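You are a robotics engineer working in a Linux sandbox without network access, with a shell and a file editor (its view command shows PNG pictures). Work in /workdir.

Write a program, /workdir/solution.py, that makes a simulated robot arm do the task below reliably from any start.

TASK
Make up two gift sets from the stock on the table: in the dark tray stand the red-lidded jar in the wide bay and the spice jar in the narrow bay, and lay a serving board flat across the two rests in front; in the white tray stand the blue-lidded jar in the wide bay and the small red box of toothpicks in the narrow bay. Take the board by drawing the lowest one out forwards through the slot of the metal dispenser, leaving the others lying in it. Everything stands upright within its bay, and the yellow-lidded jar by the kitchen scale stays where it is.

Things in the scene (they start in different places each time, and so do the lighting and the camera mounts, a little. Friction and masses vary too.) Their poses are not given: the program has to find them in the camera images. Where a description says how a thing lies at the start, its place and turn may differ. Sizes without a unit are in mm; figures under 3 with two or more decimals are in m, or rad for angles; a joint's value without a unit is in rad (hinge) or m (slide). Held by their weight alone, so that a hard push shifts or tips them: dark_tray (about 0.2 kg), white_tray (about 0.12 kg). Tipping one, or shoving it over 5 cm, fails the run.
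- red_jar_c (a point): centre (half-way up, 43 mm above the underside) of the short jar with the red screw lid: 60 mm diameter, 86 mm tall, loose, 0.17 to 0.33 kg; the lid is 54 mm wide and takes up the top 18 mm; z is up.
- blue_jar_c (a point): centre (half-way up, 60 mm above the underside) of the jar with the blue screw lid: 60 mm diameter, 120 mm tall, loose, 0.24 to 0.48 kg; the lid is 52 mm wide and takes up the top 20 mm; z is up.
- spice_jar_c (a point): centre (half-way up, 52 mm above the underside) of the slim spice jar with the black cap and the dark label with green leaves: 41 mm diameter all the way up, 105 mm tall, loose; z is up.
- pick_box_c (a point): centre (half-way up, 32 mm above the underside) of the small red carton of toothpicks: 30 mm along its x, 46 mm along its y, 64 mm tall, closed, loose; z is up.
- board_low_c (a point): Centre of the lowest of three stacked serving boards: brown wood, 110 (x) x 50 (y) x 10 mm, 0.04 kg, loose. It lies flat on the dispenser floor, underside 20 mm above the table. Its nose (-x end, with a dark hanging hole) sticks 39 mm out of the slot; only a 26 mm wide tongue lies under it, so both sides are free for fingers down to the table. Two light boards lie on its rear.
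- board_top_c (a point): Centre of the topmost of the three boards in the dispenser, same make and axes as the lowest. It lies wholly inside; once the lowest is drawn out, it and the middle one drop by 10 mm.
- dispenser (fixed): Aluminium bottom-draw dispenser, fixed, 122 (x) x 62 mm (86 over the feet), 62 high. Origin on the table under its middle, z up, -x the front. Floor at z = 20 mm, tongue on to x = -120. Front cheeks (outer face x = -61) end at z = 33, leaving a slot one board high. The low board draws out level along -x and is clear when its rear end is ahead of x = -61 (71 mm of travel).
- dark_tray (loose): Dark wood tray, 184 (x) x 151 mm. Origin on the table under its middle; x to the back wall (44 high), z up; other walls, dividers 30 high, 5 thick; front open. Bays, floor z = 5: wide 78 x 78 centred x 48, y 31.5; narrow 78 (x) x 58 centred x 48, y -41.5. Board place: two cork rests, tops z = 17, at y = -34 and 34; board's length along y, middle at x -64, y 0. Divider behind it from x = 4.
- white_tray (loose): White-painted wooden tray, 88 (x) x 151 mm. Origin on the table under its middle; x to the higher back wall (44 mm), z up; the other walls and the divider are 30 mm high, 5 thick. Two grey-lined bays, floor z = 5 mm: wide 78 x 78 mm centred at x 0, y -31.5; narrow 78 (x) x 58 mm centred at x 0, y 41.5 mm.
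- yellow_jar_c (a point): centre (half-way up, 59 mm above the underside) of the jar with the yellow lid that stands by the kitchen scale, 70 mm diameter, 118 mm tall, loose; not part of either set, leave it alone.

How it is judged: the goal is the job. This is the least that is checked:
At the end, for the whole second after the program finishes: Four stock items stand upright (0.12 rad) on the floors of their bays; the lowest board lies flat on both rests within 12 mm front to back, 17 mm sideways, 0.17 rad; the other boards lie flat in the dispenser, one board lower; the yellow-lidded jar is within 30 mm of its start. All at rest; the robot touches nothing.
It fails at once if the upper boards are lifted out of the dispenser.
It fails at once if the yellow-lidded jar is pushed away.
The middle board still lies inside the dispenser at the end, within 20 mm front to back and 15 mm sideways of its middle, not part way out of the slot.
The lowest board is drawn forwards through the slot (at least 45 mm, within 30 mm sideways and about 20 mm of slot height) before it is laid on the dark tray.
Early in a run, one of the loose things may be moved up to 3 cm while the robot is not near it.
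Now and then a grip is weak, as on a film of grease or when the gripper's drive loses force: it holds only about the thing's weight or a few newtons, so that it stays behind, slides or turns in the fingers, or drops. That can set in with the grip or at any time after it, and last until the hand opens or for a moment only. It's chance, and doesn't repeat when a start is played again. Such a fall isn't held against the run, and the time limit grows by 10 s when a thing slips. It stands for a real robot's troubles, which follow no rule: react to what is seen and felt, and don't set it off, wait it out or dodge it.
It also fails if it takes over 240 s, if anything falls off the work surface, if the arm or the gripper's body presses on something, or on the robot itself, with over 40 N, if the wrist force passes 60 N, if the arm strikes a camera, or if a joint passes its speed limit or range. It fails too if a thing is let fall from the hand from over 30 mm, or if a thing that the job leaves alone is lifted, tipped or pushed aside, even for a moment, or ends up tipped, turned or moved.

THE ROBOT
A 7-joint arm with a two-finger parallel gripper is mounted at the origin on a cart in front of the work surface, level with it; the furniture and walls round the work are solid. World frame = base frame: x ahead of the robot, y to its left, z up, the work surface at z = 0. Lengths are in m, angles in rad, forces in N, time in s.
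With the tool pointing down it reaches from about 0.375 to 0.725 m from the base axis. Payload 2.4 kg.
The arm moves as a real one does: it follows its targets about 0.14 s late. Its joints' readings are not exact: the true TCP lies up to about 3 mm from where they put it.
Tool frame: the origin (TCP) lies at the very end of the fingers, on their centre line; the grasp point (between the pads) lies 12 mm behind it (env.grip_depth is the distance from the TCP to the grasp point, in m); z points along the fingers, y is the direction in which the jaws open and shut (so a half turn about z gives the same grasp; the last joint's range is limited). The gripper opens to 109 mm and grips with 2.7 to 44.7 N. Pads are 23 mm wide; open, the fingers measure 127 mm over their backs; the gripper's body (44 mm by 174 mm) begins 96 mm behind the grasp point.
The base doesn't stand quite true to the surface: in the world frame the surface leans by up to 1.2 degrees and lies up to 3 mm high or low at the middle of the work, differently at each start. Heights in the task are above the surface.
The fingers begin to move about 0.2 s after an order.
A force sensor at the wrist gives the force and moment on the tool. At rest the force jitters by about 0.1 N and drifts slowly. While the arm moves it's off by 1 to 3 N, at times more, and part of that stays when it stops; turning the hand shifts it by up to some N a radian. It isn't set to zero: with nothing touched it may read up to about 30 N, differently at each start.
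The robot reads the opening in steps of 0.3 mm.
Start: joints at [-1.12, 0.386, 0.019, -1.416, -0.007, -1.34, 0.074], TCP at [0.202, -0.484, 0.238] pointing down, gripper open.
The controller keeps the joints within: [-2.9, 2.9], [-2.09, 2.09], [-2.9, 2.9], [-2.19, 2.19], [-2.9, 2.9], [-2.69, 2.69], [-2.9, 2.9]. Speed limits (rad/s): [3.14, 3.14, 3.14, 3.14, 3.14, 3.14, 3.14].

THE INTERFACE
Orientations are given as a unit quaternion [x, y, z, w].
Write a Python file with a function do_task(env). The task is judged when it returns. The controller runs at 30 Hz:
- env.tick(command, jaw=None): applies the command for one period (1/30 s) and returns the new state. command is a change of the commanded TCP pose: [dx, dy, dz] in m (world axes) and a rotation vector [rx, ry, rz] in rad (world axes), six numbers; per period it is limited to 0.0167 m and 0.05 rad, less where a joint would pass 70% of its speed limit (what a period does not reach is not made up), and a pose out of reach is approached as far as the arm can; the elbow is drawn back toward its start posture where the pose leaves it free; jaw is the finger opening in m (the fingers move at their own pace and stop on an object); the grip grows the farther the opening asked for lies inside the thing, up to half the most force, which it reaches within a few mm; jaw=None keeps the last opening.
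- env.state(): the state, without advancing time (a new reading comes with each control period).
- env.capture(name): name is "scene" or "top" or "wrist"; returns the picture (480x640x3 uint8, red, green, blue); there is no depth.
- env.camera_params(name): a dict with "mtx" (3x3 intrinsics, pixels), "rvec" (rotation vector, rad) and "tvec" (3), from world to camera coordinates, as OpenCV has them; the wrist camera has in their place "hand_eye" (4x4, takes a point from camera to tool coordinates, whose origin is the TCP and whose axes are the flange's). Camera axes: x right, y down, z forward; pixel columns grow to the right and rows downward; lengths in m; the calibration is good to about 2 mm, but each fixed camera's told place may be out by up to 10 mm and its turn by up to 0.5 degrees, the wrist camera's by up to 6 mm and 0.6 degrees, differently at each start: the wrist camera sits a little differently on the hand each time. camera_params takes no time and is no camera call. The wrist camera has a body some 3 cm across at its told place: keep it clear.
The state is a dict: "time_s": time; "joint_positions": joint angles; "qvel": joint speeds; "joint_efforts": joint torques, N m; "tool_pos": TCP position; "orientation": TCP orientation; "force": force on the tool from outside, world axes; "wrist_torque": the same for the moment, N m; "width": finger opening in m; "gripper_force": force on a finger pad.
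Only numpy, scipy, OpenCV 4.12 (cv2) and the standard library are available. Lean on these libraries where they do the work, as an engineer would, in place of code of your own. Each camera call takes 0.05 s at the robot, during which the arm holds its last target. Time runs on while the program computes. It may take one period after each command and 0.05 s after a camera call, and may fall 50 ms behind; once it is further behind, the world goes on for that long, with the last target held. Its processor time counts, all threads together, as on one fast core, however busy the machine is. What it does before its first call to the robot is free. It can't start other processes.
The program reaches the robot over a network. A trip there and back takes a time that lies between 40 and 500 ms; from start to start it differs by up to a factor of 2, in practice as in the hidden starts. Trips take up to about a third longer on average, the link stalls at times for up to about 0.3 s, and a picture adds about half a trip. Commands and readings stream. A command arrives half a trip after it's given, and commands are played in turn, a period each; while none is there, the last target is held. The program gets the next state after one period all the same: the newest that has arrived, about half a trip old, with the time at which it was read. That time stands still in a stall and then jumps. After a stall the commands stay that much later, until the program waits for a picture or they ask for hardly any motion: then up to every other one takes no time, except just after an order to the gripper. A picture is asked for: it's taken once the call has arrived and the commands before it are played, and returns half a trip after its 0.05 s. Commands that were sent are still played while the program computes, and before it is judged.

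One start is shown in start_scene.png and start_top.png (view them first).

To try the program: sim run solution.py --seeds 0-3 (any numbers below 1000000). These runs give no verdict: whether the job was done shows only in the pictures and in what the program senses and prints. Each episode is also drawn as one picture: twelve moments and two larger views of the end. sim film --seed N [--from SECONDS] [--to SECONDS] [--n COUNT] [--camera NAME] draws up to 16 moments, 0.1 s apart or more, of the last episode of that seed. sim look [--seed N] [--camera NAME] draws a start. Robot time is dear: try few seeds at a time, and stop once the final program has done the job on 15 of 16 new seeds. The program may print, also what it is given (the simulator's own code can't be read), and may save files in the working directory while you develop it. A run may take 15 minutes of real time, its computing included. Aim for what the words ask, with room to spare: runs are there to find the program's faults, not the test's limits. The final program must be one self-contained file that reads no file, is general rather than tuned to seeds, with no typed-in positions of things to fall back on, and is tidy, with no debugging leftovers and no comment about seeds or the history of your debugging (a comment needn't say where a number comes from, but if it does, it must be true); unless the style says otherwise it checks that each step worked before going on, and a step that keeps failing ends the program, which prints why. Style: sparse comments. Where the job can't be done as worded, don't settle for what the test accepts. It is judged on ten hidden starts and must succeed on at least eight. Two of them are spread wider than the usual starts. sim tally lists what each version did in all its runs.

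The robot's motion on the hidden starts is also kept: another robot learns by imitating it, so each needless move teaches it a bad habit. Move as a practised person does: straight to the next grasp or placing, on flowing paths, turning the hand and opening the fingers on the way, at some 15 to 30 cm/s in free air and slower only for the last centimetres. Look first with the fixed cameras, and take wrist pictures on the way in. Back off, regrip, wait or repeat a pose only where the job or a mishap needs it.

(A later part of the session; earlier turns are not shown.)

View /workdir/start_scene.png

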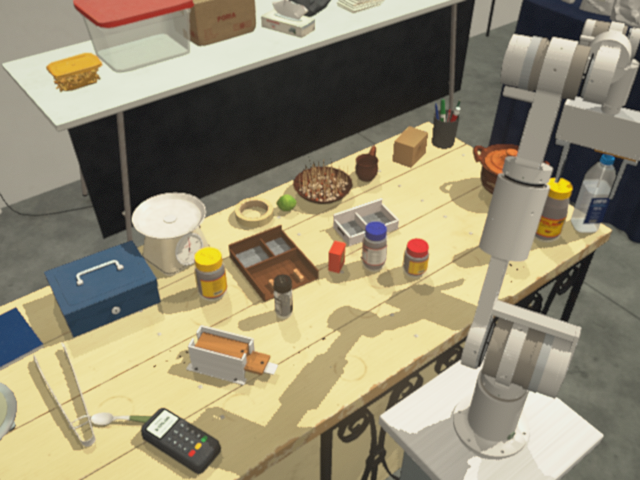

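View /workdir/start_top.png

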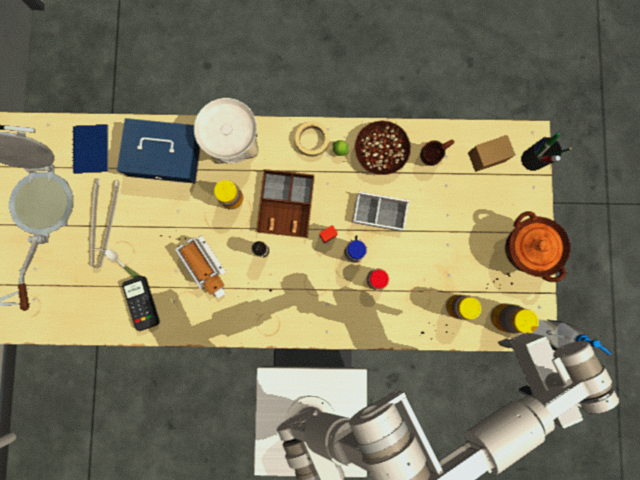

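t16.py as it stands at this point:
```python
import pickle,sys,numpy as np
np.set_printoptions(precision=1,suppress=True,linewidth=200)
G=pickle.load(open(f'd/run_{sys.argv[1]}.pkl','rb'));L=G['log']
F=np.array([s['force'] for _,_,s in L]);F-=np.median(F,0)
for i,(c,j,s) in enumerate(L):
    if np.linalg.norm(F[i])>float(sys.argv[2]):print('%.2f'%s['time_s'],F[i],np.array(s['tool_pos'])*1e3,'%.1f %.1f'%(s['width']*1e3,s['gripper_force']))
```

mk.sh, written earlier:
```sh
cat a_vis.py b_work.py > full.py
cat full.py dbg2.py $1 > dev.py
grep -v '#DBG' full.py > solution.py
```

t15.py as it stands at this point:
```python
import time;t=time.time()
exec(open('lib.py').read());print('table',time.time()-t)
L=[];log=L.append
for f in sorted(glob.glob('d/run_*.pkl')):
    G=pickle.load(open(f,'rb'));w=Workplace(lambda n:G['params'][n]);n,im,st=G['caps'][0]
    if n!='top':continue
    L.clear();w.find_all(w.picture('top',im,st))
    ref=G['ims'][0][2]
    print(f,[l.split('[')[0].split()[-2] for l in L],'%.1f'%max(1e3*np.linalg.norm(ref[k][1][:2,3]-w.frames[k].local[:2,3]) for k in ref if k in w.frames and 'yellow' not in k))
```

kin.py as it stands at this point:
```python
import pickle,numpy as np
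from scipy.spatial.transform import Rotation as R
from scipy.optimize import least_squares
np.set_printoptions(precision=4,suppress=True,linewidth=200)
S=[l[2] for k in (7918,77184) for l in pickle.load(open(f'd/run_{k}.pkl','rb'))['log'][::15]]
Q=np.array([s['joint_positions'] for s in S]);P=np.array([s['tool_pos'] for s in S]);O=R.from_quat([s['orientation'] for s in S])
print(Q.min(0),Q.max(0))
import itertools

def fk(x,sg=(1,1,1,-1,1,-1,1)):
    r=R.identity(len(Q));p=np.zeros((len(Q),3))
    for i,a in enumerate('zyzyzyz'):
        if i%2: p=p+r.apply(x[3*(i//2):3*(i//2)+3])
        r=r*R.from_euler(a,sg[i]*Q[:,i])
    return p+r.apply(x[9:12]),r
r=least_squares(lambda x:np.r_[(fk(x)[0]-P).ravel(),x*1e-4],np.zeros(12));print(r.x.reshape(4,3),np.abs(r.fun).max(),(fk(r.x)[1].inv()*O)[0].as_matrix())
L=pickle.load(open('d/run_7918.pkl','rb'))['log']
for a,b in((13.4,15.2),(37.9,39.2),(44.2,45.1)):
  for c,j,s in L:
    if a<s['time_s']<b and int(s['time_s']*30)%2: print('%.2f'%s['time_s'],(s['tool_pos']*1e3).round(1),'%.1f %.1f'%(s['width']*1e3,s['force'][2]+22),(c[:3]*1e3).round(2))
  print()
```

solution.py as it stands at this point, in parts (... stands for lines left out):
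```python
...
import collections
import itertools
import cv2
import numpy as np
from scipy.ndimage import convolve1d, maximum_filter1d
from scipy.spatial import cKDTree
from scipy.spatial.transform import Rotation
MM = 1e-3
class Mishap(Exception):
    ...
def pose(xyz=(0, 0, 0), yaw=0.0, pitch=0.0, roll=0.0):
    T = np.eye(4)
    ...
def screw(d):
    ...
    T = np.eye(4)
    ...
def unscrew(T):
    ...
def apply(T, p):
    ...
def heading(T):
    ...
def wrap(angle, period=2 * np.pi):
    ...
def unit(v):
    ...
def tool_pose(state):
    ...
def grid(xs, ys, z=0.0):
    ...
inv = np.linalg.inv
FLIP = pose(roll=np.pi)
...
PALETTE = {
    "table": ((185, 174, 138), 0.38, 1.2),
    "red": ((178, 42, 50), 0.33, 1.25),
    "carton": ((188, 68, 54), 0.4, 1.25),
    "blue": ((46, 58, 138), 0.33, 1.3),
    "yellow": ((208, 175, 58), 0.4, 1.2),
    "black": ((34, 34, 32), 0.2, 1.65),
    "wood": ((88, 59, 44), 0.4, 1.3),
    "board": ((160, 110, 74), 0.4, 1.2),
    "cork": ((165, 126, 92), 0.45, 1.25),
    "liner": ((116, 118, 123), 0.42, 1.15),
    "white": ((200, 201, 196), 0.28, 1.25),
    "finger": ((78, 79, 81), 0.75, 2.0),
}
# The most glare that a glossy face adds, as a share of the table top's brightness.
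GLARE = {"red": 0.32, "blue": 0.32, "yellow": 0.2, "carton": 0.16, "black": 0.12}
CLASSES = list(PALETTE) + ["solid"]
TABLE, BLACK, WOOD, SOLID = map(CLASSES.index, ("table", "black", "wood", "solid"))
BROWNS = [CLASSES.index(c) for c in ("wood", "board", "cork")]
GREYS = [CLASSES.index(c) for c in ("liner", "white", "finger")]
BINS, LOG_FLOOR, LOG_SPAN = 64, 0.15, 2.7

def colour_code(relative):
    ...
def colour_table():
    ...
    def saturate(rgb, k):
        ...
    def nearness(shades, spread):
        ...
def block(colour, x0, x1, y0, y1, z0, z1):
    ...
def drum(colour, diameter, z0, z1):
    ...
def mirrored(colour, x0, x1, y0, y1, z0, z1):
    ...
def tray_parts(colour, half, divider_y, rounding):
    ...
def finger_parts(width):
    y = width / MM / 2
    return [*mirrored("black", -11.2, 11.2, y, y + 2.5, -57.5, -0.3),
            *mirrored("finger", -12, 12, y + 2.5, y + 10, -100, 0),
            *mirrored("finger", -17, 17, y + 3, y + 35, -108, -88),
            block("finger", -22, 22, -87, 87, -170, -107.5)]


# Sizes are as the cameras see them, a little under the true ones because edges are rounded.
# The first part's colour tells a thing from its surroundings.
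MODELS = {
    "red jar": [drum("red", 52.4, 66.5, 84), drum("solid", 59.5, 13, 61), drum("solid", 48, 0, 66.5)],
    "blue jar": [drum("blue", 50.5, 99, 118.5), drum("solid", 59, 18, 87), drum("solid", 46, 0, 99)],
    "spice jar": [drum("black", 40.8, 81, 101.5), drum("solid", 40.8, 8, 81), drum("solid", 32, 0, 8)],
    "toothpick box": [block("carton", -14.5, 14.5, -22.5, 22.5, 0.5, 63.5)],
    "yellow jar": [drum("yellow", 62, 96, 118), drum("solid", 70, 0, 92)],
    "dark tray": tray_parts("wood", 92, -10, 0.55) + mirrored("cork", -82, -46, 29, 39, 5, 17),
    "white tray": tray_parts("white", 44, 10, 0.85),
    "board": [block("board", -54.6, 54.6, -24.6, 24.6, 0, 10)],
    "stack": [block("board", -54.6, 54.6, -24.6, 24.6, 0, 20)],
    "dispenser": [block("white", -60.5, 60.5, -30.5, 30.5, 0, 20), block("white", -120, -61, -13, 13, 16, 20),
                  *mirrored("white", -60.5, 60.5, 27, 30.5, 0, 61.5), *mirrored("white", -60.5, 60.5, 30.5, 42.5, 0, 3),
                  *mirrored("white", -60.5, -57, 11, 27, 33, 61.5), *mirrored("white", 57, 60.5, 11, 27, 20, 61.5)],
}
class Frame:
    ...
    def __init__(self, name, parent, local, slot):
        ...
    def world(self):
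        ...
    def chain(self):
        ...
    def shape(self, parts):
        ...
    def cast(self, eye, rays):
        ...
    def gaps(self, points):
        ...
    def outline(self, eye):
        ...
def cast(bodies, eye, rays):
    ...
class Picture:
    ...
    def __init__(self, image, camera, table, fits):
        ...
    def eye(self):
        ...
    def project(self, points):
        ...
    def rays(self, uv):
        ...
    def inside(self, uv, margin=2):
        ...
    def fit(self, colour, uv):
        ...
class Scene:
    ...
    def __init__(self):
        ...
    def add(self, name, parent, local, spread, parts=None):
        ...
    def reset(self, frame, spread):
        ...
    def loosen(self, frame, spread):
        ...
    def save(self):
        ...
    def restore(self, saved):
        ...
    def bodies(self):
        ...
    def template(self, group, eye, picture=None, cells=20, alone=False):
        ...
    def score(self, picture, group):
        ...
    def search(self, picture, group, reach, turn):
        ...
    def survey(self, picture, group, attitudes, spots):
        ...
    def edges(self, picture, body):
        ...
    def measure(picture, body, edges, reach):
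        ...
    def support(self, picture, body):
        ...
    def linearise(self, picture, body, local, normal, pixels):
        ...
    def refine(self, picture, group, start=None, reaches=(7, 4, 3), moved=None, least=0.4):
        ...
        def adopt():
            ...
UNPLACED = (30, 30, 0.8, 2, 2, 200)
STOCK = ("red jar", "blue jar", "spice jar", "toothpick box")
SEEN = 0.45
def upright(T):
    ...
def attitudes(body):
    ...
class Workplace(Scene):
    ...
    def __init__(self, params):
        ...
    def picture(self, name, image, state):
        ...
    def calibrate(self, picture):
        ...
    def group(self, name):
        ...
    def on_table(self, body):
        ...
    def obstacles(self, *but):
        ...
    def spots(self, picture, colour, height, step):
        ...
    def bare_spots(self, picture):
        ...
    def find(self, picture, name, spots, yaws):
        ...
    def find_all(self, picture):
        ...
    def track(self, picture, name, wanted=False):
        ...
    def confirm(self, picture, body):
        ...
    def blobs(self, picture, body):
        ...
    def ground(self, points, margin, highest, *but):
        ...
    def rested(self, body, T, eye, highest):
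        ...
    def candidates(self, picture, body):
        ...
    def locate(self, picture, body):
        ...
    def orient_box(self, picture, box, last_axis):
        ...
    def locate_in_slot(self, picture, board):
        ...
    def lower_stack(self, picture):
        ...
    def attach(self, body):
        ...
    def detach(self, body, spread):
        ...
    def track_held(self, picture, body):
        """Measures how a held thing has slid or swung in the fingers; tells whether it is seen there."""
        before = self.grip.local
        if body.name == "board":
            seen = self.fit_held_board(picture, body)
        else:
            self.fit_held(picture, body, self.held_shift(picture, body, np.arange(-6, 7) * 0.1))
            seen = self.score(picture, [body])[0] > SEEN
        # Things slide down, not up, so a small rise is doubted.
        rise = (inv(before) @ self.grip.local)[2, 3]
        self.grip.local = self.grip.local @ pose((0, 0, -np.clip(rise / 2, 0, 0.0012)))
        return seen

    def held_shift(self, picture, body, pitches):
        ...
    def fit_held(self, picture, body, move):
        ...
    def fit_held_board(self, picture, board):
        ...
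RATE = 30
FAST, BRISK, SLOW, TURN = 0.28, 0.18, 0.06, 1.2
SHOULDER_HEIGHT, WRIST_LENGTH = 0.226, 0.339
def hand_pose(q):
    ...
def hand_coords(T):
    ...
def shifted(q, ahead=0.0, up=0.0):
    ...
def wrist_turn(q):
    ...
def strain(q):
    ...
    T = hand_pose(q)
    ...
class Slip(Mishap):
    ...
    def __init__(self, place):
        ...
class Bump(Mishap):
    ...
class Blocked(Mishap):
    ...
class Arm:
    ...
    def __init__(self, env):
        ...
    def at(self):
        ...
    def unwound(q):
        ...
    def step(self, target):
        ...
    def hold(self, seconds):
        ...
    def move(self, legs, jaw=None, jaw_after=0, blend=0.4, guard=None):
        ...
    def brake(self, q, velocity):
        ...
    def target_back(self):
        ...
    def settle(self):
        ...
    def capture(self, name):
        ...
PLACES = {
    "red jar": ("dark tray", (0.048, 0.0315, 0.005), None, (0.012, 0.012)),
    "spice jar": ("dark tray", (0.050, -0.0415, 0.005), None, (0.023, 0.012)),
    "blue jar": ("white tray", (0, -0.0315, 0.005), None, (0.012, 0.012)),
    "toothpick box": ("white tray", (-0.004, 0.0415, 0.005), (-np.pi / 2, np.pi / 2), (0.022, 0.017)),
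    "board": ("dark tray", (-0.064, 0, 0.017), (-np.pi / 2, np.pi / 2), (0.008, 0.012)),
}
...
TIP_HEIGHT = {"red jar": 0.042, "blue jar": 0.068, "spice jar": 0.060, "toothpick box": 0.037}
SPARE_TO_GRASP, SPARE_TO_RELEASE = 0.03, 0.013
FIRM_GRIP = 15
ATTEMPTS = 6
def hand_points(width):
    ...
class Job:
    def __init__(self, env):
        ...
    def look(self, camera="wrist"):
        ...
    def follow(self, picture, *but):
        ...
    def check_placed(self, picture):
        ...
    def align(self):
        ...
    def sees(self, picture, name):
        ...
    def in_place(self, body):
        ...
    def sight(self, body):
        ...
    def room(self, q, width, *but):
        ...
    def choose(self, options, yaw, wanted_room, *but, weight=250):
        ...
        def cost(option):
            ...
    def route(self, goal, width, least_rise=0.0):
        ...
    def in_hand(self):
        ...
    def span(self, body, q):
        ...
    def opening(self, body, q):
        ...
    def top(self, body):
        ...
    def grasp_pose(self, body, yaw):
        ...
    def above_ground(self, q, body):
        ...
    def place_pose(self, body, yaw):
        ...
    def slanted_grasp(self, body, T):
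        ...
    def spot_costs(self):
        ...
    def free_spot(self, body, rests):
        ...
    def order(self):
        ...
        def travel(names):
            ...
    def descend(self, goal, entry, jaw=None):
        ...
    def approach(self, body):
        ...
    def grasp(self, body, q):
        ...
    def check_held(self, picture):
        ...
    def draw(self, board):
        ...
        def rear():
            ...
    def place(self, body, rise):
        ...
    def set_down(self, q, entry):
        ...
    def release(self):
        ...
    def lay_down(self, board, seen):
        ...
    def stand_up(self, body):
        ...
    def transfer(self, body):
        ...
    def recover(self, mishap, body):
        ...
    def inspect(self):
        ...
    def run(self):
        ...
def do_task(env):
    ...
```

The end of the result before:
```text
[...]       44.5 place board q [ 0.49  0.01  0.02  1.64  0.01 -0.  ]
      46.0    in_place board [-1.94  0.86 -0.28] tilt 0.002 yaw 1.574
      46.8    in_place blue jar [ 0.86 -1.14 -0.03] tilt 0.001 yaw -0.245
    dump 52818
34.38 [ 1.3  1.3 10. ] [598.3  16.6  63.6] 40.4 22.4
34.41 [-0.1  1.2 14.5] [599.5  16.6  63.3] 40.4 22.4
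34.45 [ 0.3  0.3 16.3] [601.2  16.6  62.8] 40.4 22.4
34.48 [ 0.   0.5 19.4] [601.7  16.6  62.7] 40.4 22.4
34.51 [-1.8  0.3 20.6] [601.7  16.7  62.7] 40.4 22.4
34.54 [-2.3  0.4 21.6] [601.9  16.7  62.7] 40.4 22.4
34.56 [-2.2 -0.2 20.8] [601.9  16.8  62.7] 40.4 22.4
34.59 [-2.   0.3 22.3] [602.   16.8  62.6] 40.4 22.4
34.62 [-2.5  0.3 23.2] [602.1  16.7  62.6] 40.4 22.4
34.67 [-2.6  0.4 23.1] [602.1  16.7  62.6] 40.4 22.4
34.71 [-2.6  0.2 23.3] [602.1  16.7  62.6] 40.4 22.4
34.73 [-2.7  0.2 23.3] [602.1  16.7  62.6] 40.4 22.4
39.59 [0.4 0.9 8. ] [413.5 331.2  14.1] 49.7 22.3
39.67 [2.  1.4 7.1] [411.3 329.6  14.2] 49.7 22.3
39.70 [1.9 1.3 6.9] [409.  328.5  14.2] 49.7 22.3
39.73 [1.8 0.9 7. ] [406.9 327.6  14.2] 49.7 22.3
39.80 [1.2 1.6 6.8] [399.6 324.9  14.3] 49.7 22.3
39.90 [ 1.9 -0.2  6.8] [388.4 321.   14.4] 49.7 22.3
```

```bash
cd /workdir; cat > t17.py <<'E'
exec(open('lib.py').read());exec(open('dbg.py').read());log=lambda s:None
out=[]
for f in sorted(glob.glob('d/run_*.pkl')):
    G=pickle.load(open(f,'rb'))
    for i,(im,_,fr,cam) in enumerate(G['ims']):
        for n in STOCK:
            if fr[n][0]=='grip':
                w,p=load(G,i);b=w.frames[n];g0=pose((0,0,-0.012))@FLIP;w.grip.local=g0
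                w.reset(w.tool,(1,1,.7,4,4,4))
                sv=w.save();s0=w.score(p,[b])[0];w.refine(p,[b],reaches=(3,3),least=2);a0=w.agreement
                s=f'{f[6:-4]:6}{i:3} {n[:5]} s0 {s0:.2f} a0 {a0:.2f}'
                for mv in (np.eye(4),w.held_shift(p,b,np.arange(-6,7)*.1)):
                    w.fit_held(p,b,mv);d=unscrew(inv(g0)@w.grip.local)*1e3
                    s+=f' | mv {unscrew(mv)[[0,2,4]]*1e3} -> {d[[0,2,4]].round(1)} a {w.agreement:.2f} s {w.score(p,[b])[0]:.2f}'
                    if '52818' in f and n=='spice jar':out.append(overlay(w,p,3)[300:1100,600:1400])
                    w.restore(sv)
                out.append(overlay(w,p,3)[300:1100,600:1400]) if '52818' in f and n=='spice jar' else 0
                print(s)
cv2.imwrite('m.png',np.hstack(out))
E
python3 t17.py | sort -k3,3
```

View /workdir/m.png

```text
16687   8 blue  s0 0.95 a0 0.79 | mv [0. 0. 0.] -> [ 0.2 -1.2  0.8] a 0.78 s 0.96 | mv [0. 0. 0.] -> [ 0.2 -1.2  0.8] a 0.78 s 0.96
45656   6 blue  s0 0.92 a0 0.81 | mv [0. 0. 0.] -> [0.8 1.9 4.3] a 0.81 s 0.96 | mv [0. 3. 0.] -> [0.8 2.1 4.5] a 0.79 s 0.96
51818   6 blue  s0 0.93 a0 0.53 | mv [0. 0. 0.] -> [ 1.4  5.7 15.6] a 0.84 s 0.95 | mv [-4.  0.  0.] -> [ 1.4  5.7 17. ] a 0.86 s 0.95
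52818   4 blue  s0 0.95 a0 0.76 | mv [0. 0. 0.] -> [ 0.6 -0.3  0.1] a 0.76 s 0.93 | mv [0. 0. 0.] -> [ 0.6 -0.3  0.1] a 0.76 s 0.93
589    12 blue  s0 0.94 a0 0.90 | mv [0. 0. 0.] -> [0.8 0.2 8.8] a 0.85 s 0.95 | mv [-4. -6.  0.] -> [0.8 0.3 9.1] a 0.83 s 0.95
61495   7 blue  s0 0.90 a0 0.47 | mv [0. 0. 0.] -> [1.7 5.2 8.3] a 0.83 s 0.94 | mv [0. 3. 0.] -> [1.7 5.4 8.5] a 0.80 s 0.94
63223   9 blue  s0 0.92 a0 0.78 | mv [0. 0. 0.] -> [1.8 0.8 4.3] a 0.83 s 0.92 | mv [0. 0. 0.] -> [1.8 0.8 4.3] a 0.83 s 0.92
64591   8 blue  s0 0.91 a0 0.56 | mv [0. 0. 0.] -> [ 1.2  3.8 10.6] a 0.81 s 0.95 | mv [0. 3. 0.] -> [ 1.2  4.  10.2] a 0.86 s 0.95
75852   9 blue  s0 0.93 a0 0.74 | mv [0. 0. 0.] -> [ 0.7 -0.1 17. ] a 0.91 s 0.91 | mv [0. 0. 0.] -> [ 0.7 -0.1 17. ] a 0.91 s 0.91
77184   8 blue  s0 0.76 a0 0.53 | mv [0. 0. 0.] -> [1.1 7.  6.4] a 0.76 s 0.95 | mv [-4.  3.  0.] -> [ 1.   7.3 13.1] a 0.85 s 0.95
7918    6 blue  s0 0.82 a0 0.82 | mv [0. 0. 0.] -> [0.8 3.8 0.8] a 0.83 s 0.91 | mv [-4.  0.  0.] -> [0.7 3.8 5.5] a 0.85 s 0.91
8273    8 blue  s0 0.86 a0 0.43 | mv [0. 0. 0.] -> [ 1.2  5.5 -2.2] a 0.68 s 0.95 | mv [0. 3. 0.] -> [ 1.3  5.8 -5.5] a 0.66 s 0.96
86690   6 blue  s0 0.90 a0 0.63 | mv [0. 0. 0.] -> [ 1.   4.4 11.4] a 0.82 s 0.93 | mv [0. 6. 0.] -> [ 1.   4.6 13.3] a 0.86 s 0.93
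95265   8 blue  s0 0.89 a0 0.47 | mv [0. 0. 0.] -> [  1.8   4.6 -17.8] a 0.89 s 0.97 | mv [0. 3. 0.] -> [  1.8   4.8 -17.7] a 0.89 s 0.97
98869  11 blue  s0 0.92 a0 0.77 | mv [0. 0. 0.] -> [0.6 0.4 2.4] a 0.78 s 0.95 | mv [0. 0. 0.] -> [0.6 0.4 2.4] a 0.78 s 0.95
16687   2 red j s0 0.73 a0 0.70 | mv [0. 0. 0.] -> [0.9 4.2 8.4] a 0.95 s 0.96 | mv [0. 3. 0.] -> [0.9 4.4 9. ] a 0.97 s 0.96
45656   2 red j s0 0.91 a0 0.90 | mv [0. 0. 0.] -> [0.3 1.5 5.9] a 0.93 s 0.92 | mv [-4. -3.  0.] -> [0.3 1.5 5.5] a 0.94 s 0.91
51818   4 red j s0 0.69 a0 0.55 | mv [0. 0. 0.] -> [2.2 8.2 8.3] a 0.92 s 0.96 | mv [0. 6. 0.] -> [2.2 8.6 8.7] a 0.93 s 0.95
52818   6 red j s0 0.97 a0 0.93 | mv [0. 0. 0.] -> [0.8 0.1 1.1] a 0.94 s 0.97 | mv [0. 0. 0.] -> [0.8 0.1 1.1] a 0.94 s 0.97
589    19 red j s0 0.86 a0 0.86 | mv [0. 0. 0.] -> [-1.6  0.8 11.5] a 0.88 s 0.96 | mv [-8. -6.  0.] -> [-1.8  0.8 13.4] a 0.78 s 0.97
61495   5 red j s0 0.63 a0 0.40 | mv [0. 0. 0.] -> [ 2.4  9.8 10.7] a 0.92 s 0.94 | mv [-4.  3.  0.] -> [ 2.7 10.3 10.6] a 0.90 s 0.94
63223   5 red j s0 0.87 a0 0.95 | mv [0. 0. 0.] -> [-0.2  0.8 -0.5] a 0.92 s 0.93 | mv [-4. -3.  0.] -> [-0.2  0.9 -0.5] a 0.93 s 0.93
64591   4 red j s0 0.83 a0 0.55 | mv [0. 0. 0.] -> [2.  6.8 3.6] a 0.91 s 0.97 | mv [0. 6. 0.] -> [2.  7.1 3.2] a 0.89 s 0.97
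75852   4 red j s0 0.94 a0 0.85 | mv [0. 0. 0.] -> [1.4 1.8 0.3] a 0.90 s 0.95 | mv [0. 0. 0.] -> [1.4 1.8 0.3] a 0.90 s 0.95
77184   4 red j s0 0.78 a0 0.38 | mv [0. 0. 0.] -> [2.5 7.7 9.1] a 0.90 s 0.96 | mv [-4.  0.  0.] -> [2.7 7.7 9.7] a 0.88 s 0.96
7918    4 red j s0 0.48 a0 0.52 | mv [0. 0. 0.] -> [ 1.6  7.6 -0.8] a 0.93 s 0.89 | mv [0. 6. 0.] -> [ 1.6  8.  -1.4] a 0.89 s 0.85
8273    4 red j s0 0.60 a0 0.51 | mv [0. 0. 0.] -> [ 1.9  7.7 -6.8] a 0.93 s 0.93 | mv [-8. -3.  0.] -> [ 2.   8.  -5.7] a 0.91 s 0.93
86690   2 red j s0 0.58 a0 0.36 | mv [0. 0. 0.] -> [ 1.3 12.4 -9.2] a 1.00 s 0.94 | mv [-4.  6.  0.] -> [ 1.4 13.1 -9.6] a 0.98 s 0.95
94059   2 red j s0 0.79 a0 0.59 | mv [0. 0. 0.] -> [ 2.3  4.4 -4.2] a 0.84 s 0.94 | mv [0. 3. 0.] -> [ 2.3  4.6 -5.2] a 0.84 s 0.94
95265   4 red j s0 0.81 a0 0.48 | mv [0. 0. 0.] -> [ 2.8  5.8 -4.7] a 0.92 s 0.96 | mv [0. 3. 0.] -> [ 2.7  6.  -3.4] a 0.95 s 0.96
98869   7 red j s0 0.95 a0 0.95 | mv [0. 0. 0.] -> [0.7 0.7 5. ] a 0.97 s 0.95 | mv [0. 0. 0.] -> [0.7 0.7 5. ] a 0.97 s 0.95
16687   6 spice s0 0.82 a0 0.50 | mv [0. 0. 0.] -> [ 2.5  4.7 19.7] a 0.57 s 0.92 | mv [0. 3. 0.] -> [-0.   1.1 -3. ] a 0.54 s 0.87
45656   8 spice s0 0.79 a0 0.60 | mv [0. 0. 0.] -> [  0.5   2.7 -12.2] a 0.73 s 0.91 | mv [-4. -3.  0.] -> [  0.5   2.8 -12.4] a 0.73 s 0.92
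51818   8 spice s0 0.67 a0 0.32 | mv [0. 0. 0.] -> [ 0.5  5.1 -2.3] a 0.57 s 0.93 | mv [0. 6. 0.] -> [ 0.6  5.5 -0.8] a 0.58 s 0.92
52818   8 spice s0 0.82 a0 0.60 | mv [0. 0. 0.] -> [ 3.1  6.8 38.6] a 0.53 s 0.80 | mv [   0.    0. -100.] -> [ 4.9 10.7 67.3] a 0.73 s 0.87
589    26 spice s0 0.27 a0 0.00 | mv [0. 0. 0.] -> [ -5.4 -10.3  28. ] a 0.42 s 0.07 | mv [-8.  0.  0.] -> [-6.2  1.2  7.1] a 0.44 s 0.87
61495   9 spice s0 0.70 a0 0.28 | mv [0. 0. 0.] -> [ 4.   7.4 -7.8] a 0.53 s 0.90 | mv [0. 3. 0.] -> [ 4.   7.7 -7.5] a 0.56 s 0.91
63223   7 spice s0 0.79 a0 0.40 | mv [0. 0. 0.] -> [ 2.   5.  11.8] a 0.44 s 0.86 | mv [0. 3. 0.] -> [ 1.7  4.9 11.8] a 0.42 s 0.85
64591   6 spice s0 0.81 a0 0.48 | mv [0. 0. 0.] -> [ 0.8  2.3 25.6] a 0.40 s 0.96 | mv [   4.    6. -100.] -> [ 3.4  7.  68.4] a 0.53 s 0.88
75852   7 spice s0 0.91 a0 0.55 | mv [0. 0. 0.] -> [ 5.3  7.8 54.4] a 0.60 s 0.86 | mv [0. 0. 0.] -> [ 5.3  7.8 54.4] a 0.60 s 0.86
77184   6 spice s0 0.75 a0 0.38 | mv [0. 0. 0.] -> [ 1.4  4.5 -9.2] a 0.68 s 0.89 | mv [0. 3. 0.] -> [ 1.4  4.7 -8.5] a 0.70 s 0.89
7918    8 spice s0 0.55 a0 0.35 | mv [0. 0. 0.] -> [ 3.7 10.4  9.6] a 0.52 s 0.86 | mv [-4.  0.  0.] -> [ 2.4  8.3 -3.3] a 0.46 s 0.93
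8273    6 spice s0 0.75 a0 0.36 | mv [0. 0. 0.] -> [0. 0. 0.] a 0.39 s 0.75 | mv [   0.    0. -100.] -> [ 5.3 11.  46.6] a 0.57 s 0.86
86690   8 spice s0 0.52 a0 0.35 | mv [0. 0. 0.] -> [ 3.8 10.5 33.1] a 0.52 s 0.90 | mv [0. 6. 0.] -> [0.5 5.8 2.3] a 0.51 s 0.89
94059   6 spice s0 0.94 a0 0.53 | mv [0. 0. 0.] -> [ 1.6  2.2 -7.2] a 0.57 s 0.95 | mv [0. 0. 0.] -> [ 1.6  2.2 -7.2] a 0.57 s 0.95
95265   6 spice s0 0.82 a0 0.38 | mv [0. 0. 0.] -> [ 4.1  8.4 29.9] a 0.57 s 0.93 | mv [0. 3. 0.] -> [ 3.7  8.1 26.5] a 0.50 s 0.96
98869   9 spice s0 0.92 a0 0.54 | mv [0. 0. 0.] -> [ 0.6  1.2 -8.3] a 0.56 s 0.91 | mv [0. 0. 0.] -> [ 0.6  1.2 -8.3] a 0.56 s 0.91
16687   4 tooth s0 0.94 a0 1.00 | mv [0. 0. 0.] -> [ 0.6 -0.6 -1.6] a 1.00 s 0.96 | mv [0. 0. 0.] -> [ 0.6 -0.6 -1.6] a 1.00 s 0.96
45656   4 tooth s0 0.86 a0 1.00 | mv [0. 0. 0.] -> [ 0.7 -0.1  7.4] a 1.00 s 0.91 | mv [0. 0. 0.] -> [ 0.7 -0.1  7.4] a 1.00 s 0.91
51818   2 tooth s0 0.61 a0 0.49 | mv [0. 0. 0.] -> [1.1 9.2 0.1] a 1.00 s 0.98 | mv [0. 6. 0.] -> [1.2 9.7 1.3] a 1.00 s 0.98
52818   2 tooth s0 0.97 a0 1.00 | mv [0. 0. 0.] -> [-0.9 -0.9 -5.1] a 1.00 s 0.98 | mv [0. 0. 0.] -> [-0.9 -0.9 -5.1] a 1.00 s 0.98
589     2 tooth s0 0.37 a0 0.00 | mv [0. 0. 0.] -> [0. 0. 0.] a 0.23 s 0.37 | mv [ 12.   6. 200.] -> [  9.8  -4.4 138.5] a 0.67 s 0.49
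589     6 tooth s0 0.91 a0 0.77 | mv [0. 0. 0.] -> [  2.2   0.5 -12.3] a 1.00 s 0.96 | mv [4. 3. 0.] -> [  2.5   0.6 -11. ] a 1.00 s 0.96
61495   3 tooth s0 0.75 a0 0.75 | mv [0. 0. 0.] -> [ 0.6  6.8 -1.8] a 0.96 s 0.97 | mv [0. 6. 0.] -> [0.8 7.7 1.1] a 0.96 s 0.99
63223   2 tooth s0 0.96 a0 0.98 | mv [0. 0. 0.] -> [-0.3 -3.   3.1] a 1.00 s 0.97 | mv [0. 0. 0.] -> [-0.3 -3.   3.1] a 1.00 s 0.97
64591   2 tooth s0 0.47 a0 0.81 | mv [0. 0. 0.] -> [ 0.6  6.8 -3. ] a 1.00 s 0.84 | mv [0. 6. 0.] -> [0.8 7.6 0.4] a 1.00 s 0.84
75852   2 tooth s0 0.92 a0 0.91 | mv [0. 0. 0.] -> [-1.6 -1.3  1. ] a 0.89 s 0.97 | mv [-4. -3.  0.] -> [-1.9 -1.5 -0.4] a 0.87 s 0.96
77184   2 tooth s0 0.76 a0 0.83 | mv [0. 0. 0.] -> [1.2 6.6 4.3] a 0.98 s 0.97 | mv [0. 6. 0.] -> [1.3 7.1 5.8] a 0.98 s 0.97
7918    2 tooth s0 0.75 a0 0.76 | mv [0. 0. 0.] -> [  0.9   5.3 -12.9] a 1.00 s 0.94 | mv [0. 3. 0.] -> [  1.    5.5 -11.2] a 1.00 s 0.94
8273    2 tooth s0 0.92 a0 0.99 | mv [0. 0. 0.] -> [ 2.   4.3 -4.7] a 1.00 s 0.98 | mv [0. 0. 0.] -> [ 2.   4.3 -4.7] a 1.00 s 0.98
86690   4 tooth s0 0.86 a0 1.00 | mv [0. 0. 0.] -> [ 1.   3.7 -6.3] a 1.00 s 0.98 | mv [0. 3. 0.] -> [ 1.1  3.9 -5.3] a 1.00 s 0.98
94059   4 tooth s0 0.86 a0 0.82 | mv [0. 0. 0.] -> [  0.8  -4.9 -14.2] a 1.00 s 0.92 | mv [ 0. -6.  0.] -> [  0.4  -5.9 -20.2] a 1.00 s 0.92
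95265   2 tooth s0 0.82 a0 1.00 | mv [0. 0. 0.] -> [0.5 3.6 1. ] a 1.00 s 0.96 | mv [0. 3. 0.] -> [0.5 3.8 1.5] a 1.00 s 0.96
98869   5 tooth s0 0.93 a0 0.98 | mv [0. 0. 0.] -> [-1.6 -2.8  1. ] a 0.98 s 0.99 | mv [-4. -6.  0.] -> [-1.9 -3.2 -1.8] a 0.98 s 0.97
```

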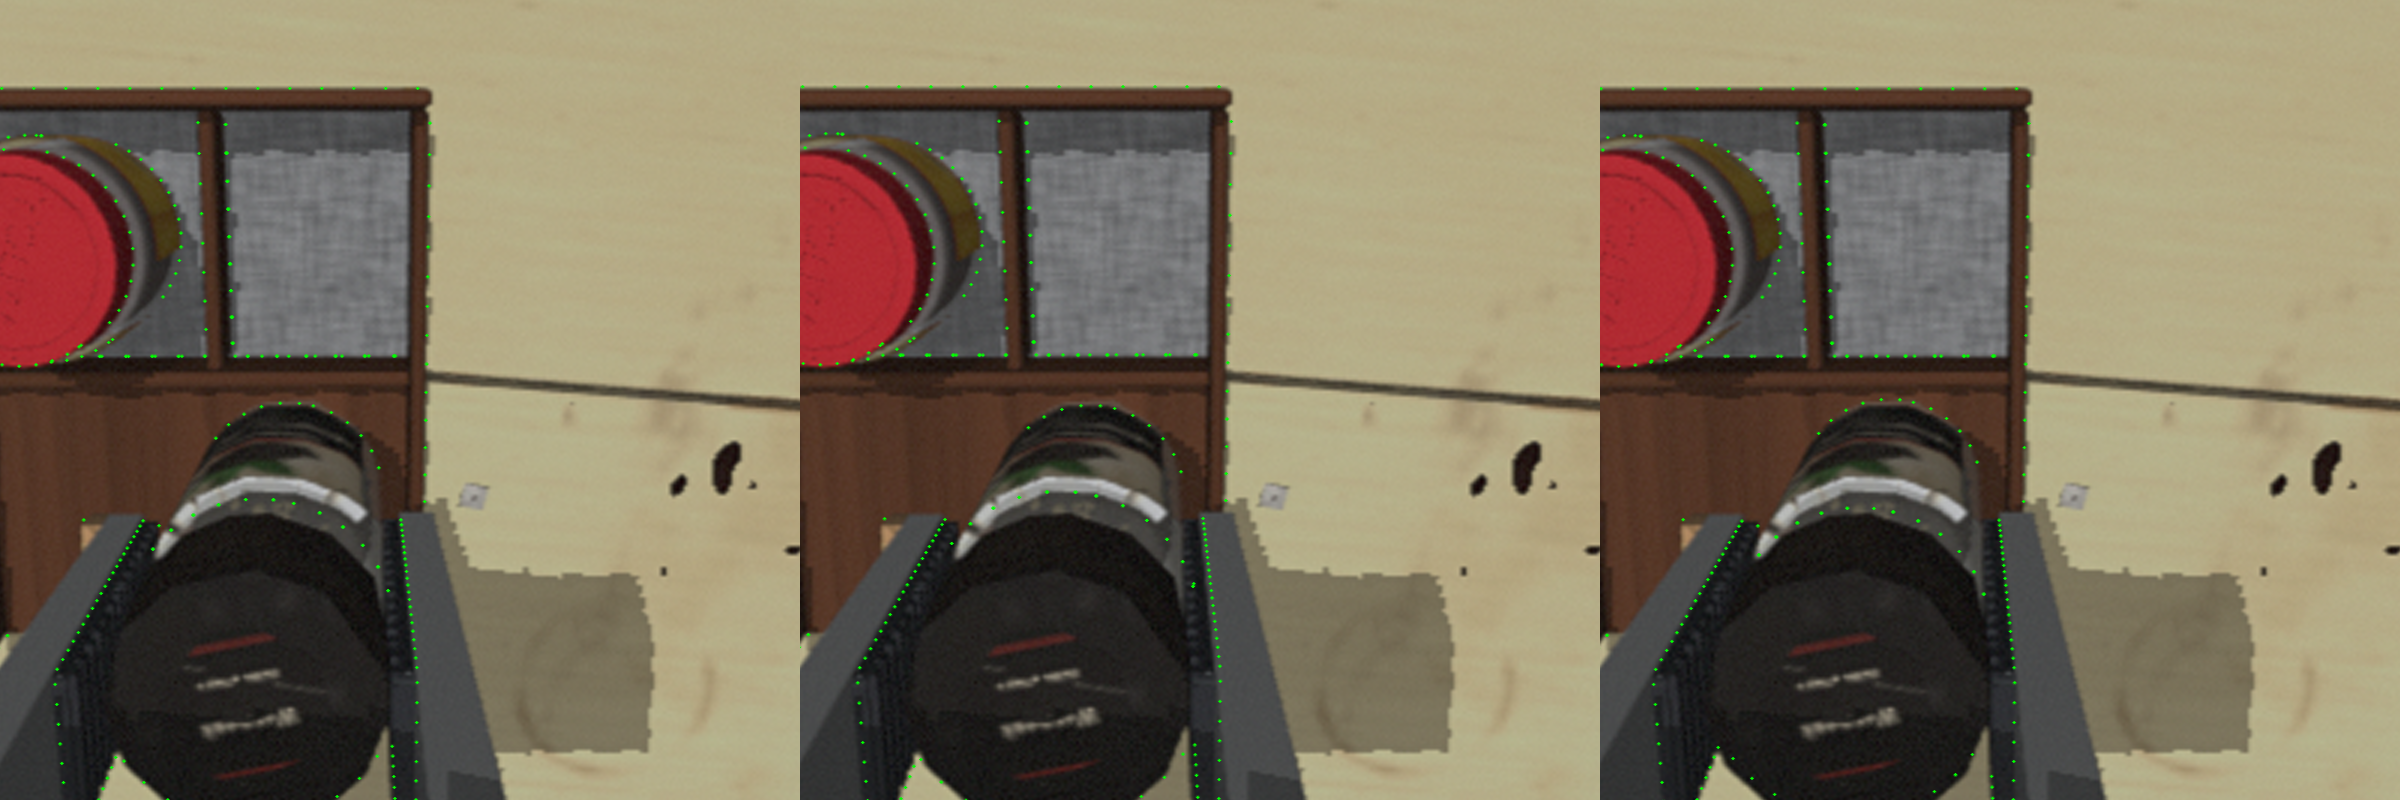

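```bash
cd /workdir; python3 - <<'E'
def sub(f,pairs):
    s=open(f).read()
    for a,b in pairs:
        assert s.count(a)==1,a
        s=s.replace(a,b)
    open(f,'w').write(s)
sub('b_work.py',[('''        before = self.grip.local
''','''        before, saved = self.grip.local, self.save()
'''),
('''        # Things slide down, not up, so a small rise is doubted.
        rise = (inv(before) @ self.grip.local)[2, 3]
        self.grip.local = self.grip.local @ pose((0, 0, -np.clip(rise / 2, 0, 0.0012)))
''','''        # Things slide down, not up, so a rise is doubted, and not believed at all from a middling fit.
        rise = (inv(before) @ self.grip.local)[2, 3]
        if rise > 0.003 and self.agreement < 0.78 and body.name != "board":
            self.restore(saved)
        else:
            self.grip.local = self.grip.local @ pose((0, 0, -np.clip(rise / 2, 0, 0.0012)))
''')])
E
sh mk.sh; sim run dev.py --seeds 105 > o.txt; grep -E 'peaks|grip|place|held|dump|Troub' o.txt|cut -c1-150;python3 t16.py $(grep dump o.txt|awk '{print $2}') 8
```

```text
  peaks (forces smoothed over 0.04 s; joint_speed as a share of its limit): {'wrist_N': 8.03, 'joint_speed': 0.54}
       6.3 grip red jar width 58.8 force 22.4 q [ 0.47 -0.22  0.04  0.77  0.    0.  ]
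       9.0    held red jar fit [-1.68  0.51  2.1  -0.71 13.21  0.  ] agree 0.93 score 0.94 sup 0.00
      11.1 place red jar q [ 0.6   0.11  0.05 -0.03 -0.01  0.  ]
      16.1 grip toothpick box width 29.8 force 22.3 q [0.51 0.23 0.04 7.43 0.   0.  ]
      19.1    held toothpick box fit [ 0.85  0.02  1.11 -0.42  6.39 -3.18] agree 1.00 score 0.90 sup 0.00
      21.0 place toothpick box q [ 0.45 -0.33  0.04  0.   -0.01  0.  ]
      22.9    in_place toothpick box [-0.04 -0.22 -1.93] tilt 0.001 yaw 1.584
      25.8 grip blue jar width 58.8 force 22.5 q [ 0.54 -0.15  0.07  0.    0.    0.  ]
      28.1    held blue jar fit [-0.31 -0.43 -0.25  3.12  8.09  0.01] agree 0.80 score 0.91 sup 0.00
      30.4 place blue jar q [ 0.46 -0.41  0.08 -0.   -0.01 -0.  ]
      35.5 grip spice jar width 40.4 force 22.4 q [ 0.48 -0.09  0.06 -0.02  0.    0.  ]
      37.0    held spice jar fit [ 5.74 -0.95 10.35  5.29 64.91  0.  ] agree 0.77 score 0.88 sup 0.00
      37.0    in_place red jar [-0.04 -1.96  0.13] tilt 0.004 yaw -0.750
      39.2 place spice jar q [ 0.6   0.04  0.07 -0.02  0.    0.  ]
      44.3 grip board width 49.7 force 22.4 q [0.37 0.3  0.02 0.42 0.   0.  ]
    Trouble with the board: it slipped out of the fingers
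      49.5    in_place board [-94.67 238.06   3.61] tilt 0.003 yaw 0.471
      52.5 grip board width 50.0 force 22.2 q [0.36 0.3  0.02 0.45 0.   0.  ]
      53.9    held board fit [  0.77  -0.1   -0.1    0.42 -15.21 -20.73] agree 0.93 score 0.93 sup 0.96
      56.8    held board fit [ 0.09  0.27 -0.34  0.39 16.58 -0.13] agree 0.93 score 0.91 sup 0.92
      56.8    in_place spice jar [ 3.58 -2.65  0.16] tilt 0.004 yaw 0.036
      56.8    in_place red jar [ 0.64 -2.    0.09] tilt 0.001 yaw -0.752
      58.5 place board q [ 0.49  0.04  0.01  1.57 -0.    0.  ]
      60.2    in_place board [-0.09 -0.29 -0.23] tilt 0.001 yaw 1.567
      61.1    in_place blue jar [-0.85 -1.85  0.45] tilt 0.008 yaw 0.009
      61.1    in_place toothpick box [ 0.12 -0.95 -2.25] tilt 0.003 yaw 1.582
    dump 29606
26.52 [-1.1  1.   7.9] [ 536.9 -149.8   70.3] 58.8 22.4
53.41 [-0.3  0.4  9.8] [365.5 303.6  18.1] 50.0 22.2
```

```bash
cd /workdir; cat > t18.py <<'E'
exec(open('full.py').read().replace('"black": 0.12','"black": %s'%__import__('sys').argv[1]).replace('40.8, 81, 101.5), drum("solid", 40.8, 8, 81)','40.8, %s, 101.5), drum("solid", 40.8, 8, %s)'%((__import__('sys').argv[2],)*2)))
exec('\n'.join(open('lib.py').read().split('\n')[2:]));import pickle;log=lambda s:None
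for k in '16687 45656 63223 75852 98869 52818 94059 29606'.split():
    G=pickle.load(open(f'd/run_{k}.pkl','rb'))
    for i,(im,_,fr,cam) in enumerate(G['ims']):
        n='spice jar'
        if fr[n][0]=='grip':
            w,p=load(G,i);b=w.frames[n];g0=pose((0,0,-0.012))@FLIP;w.grip.local=g0
            w.reset(w.tool,(1,1,.7,4,4,4))
            mv=w.held_shift(p,b,np.arange(-6,7)*.1);w.fit_held(p,b,mv);d=unscrew(inv(g0)@w.grip.local)*1e3
            print(k,unscrew(mv)[[0,2,4]]*1e3,d[[0,2,4]].round(1),'%.2f %.2f'%(w.agreement,w.score(p,[b])[0]))
E
for a in "0.12 81" "0.0 81" "0.06 81" "0.12 83" "0.06 83"; do echo $a; python3 t18.py $a; done
```

```text
0.12 81
16687 [0. 3. 0.] [-0.   1.1 -3. ] 0.54 0.87
45656 [-4. -3.  0.] [  0.5   2.8 -12.4] 0.73 0.92
63223 [0. 3. 0.] [ 1.7  4.9 11.8] 0.42 0.85
75852 [0. 0. 0.] [ 5.3  7.8 54.4] 0.60 0.86
98869 [0. 0. 0.] [ 0.6  1.2 -8.3] 0.56 0.91
52818 [   0.    0. -100.] [ 4.9 10.7 67.3] 0.73 0.87
94059 [0. 0. 0.] [ 1.6  2.2 -7.2] 0.57 0.95
29606 [   0.    0. -100.] [ 5.3 10.1 64.4] 0.74 0.85
0.0 81
16687 [0. 3. 0.] [ 0.   1.2 -1.8] 0.83 0.89
45656 [-4. -3.  0.] [  0.5   2.7 -12.5] 0.85 0.91
63223 [0. 3. 0.] [-0.5  1.9 -9.3] 0.73 0.89
75852 [0. 0. 0.] [0.4 0.9 6.4] 0.77 0.90
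98869 [0. 0. 0.] [ 0.5  1.1 -8.9] 0.86 0.89
52818 [   0.    0. -100.] [-0.4  2.   2.9] 0.83 0.84
94059 [0. 0. 0.] [ 1.3  1.8 -9.1] 0.66 0.94
29606 [0. 3. 0.] [ 5.2  9.7 51.8] 0.72 0.89
0.06 81
16687 [   0.    0. -100.] [ -0.2   0.6 -11.6] 0.59 0.89
45656 [-4. -3.  0.] [  0.6   2.9 -11.5] 0.81 0.91
63223 [0. 3. 0.] [ 1.9  5.6 12.5] 0.51 0.89
75852 [0. 0. 0.] [ 3.9  5.6 36. ] 0.55 0.88
98869 [0. 0. 0.] [ 0.7  1.4 -7. ] 0.64 0.90
52818 [   0.    0. -100.] [ 2.8  7.2 41.7] 0.53 0.82
94059 [0. 0. 0.] [ 2.2  3.1 -1.1] 0.57 0.93
29606 [   0.    0. -100.] [ 5.3 10.2 64.9] 0.77 0.85
0.12 83
16687 [0. 3. 0.] [ 1.4  3.3 11.9] 0.52 0.93
45656 [-4. -3.  0.] [ 1.5  4.1 -4. ] 0.77 0.92
63223 [0. 3. 0.] [0. 0. 0.] 0.40 0.78
75852 [0. 0. 0.] [0.3 0.7 5.6] 0.53 0.88
98869 [0. 0. 0.] [ 1.1  2.  -2.9] 0.56 0.91
52818 [   0.    0. -100.] [ 0.3  3.3 12.3] 0.53 0.90
94059 [0. 0. 0.] [2.2 3.2 0.1] 0.51 0.95
29606 [   0.    0. -100.] [ 1.1  3.3 14.9] 0.52 0.89
0.06 83
16687 [   0.    0. -100.] [0.7 2.1 2.3] 0.67 0.90
45656 [0. 3. 0.] [ 1.5  4.3 -2.4] 0.85 0.91
63223 [0. 3. 0.] [ 0.3  3.2 -1.2] 0.66 0.90
75852 [0. 0. 0.] [ 1.2  2.  15.3] 0.66 0.90
98869 [0. 0. 0.] [ 1.3  2.3 -0.7] 0.65 0.90
52818 [   0.    0. -100.] [ 0.6  3.7 15.5] 0.62 0.86
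94059 [0. 0. 0.] [2.4 3.5 1.5] 0.62 0.91
29606 [   0.    0. -100.] [ 0.9  2.9 13. ] 0.56 0.90
```

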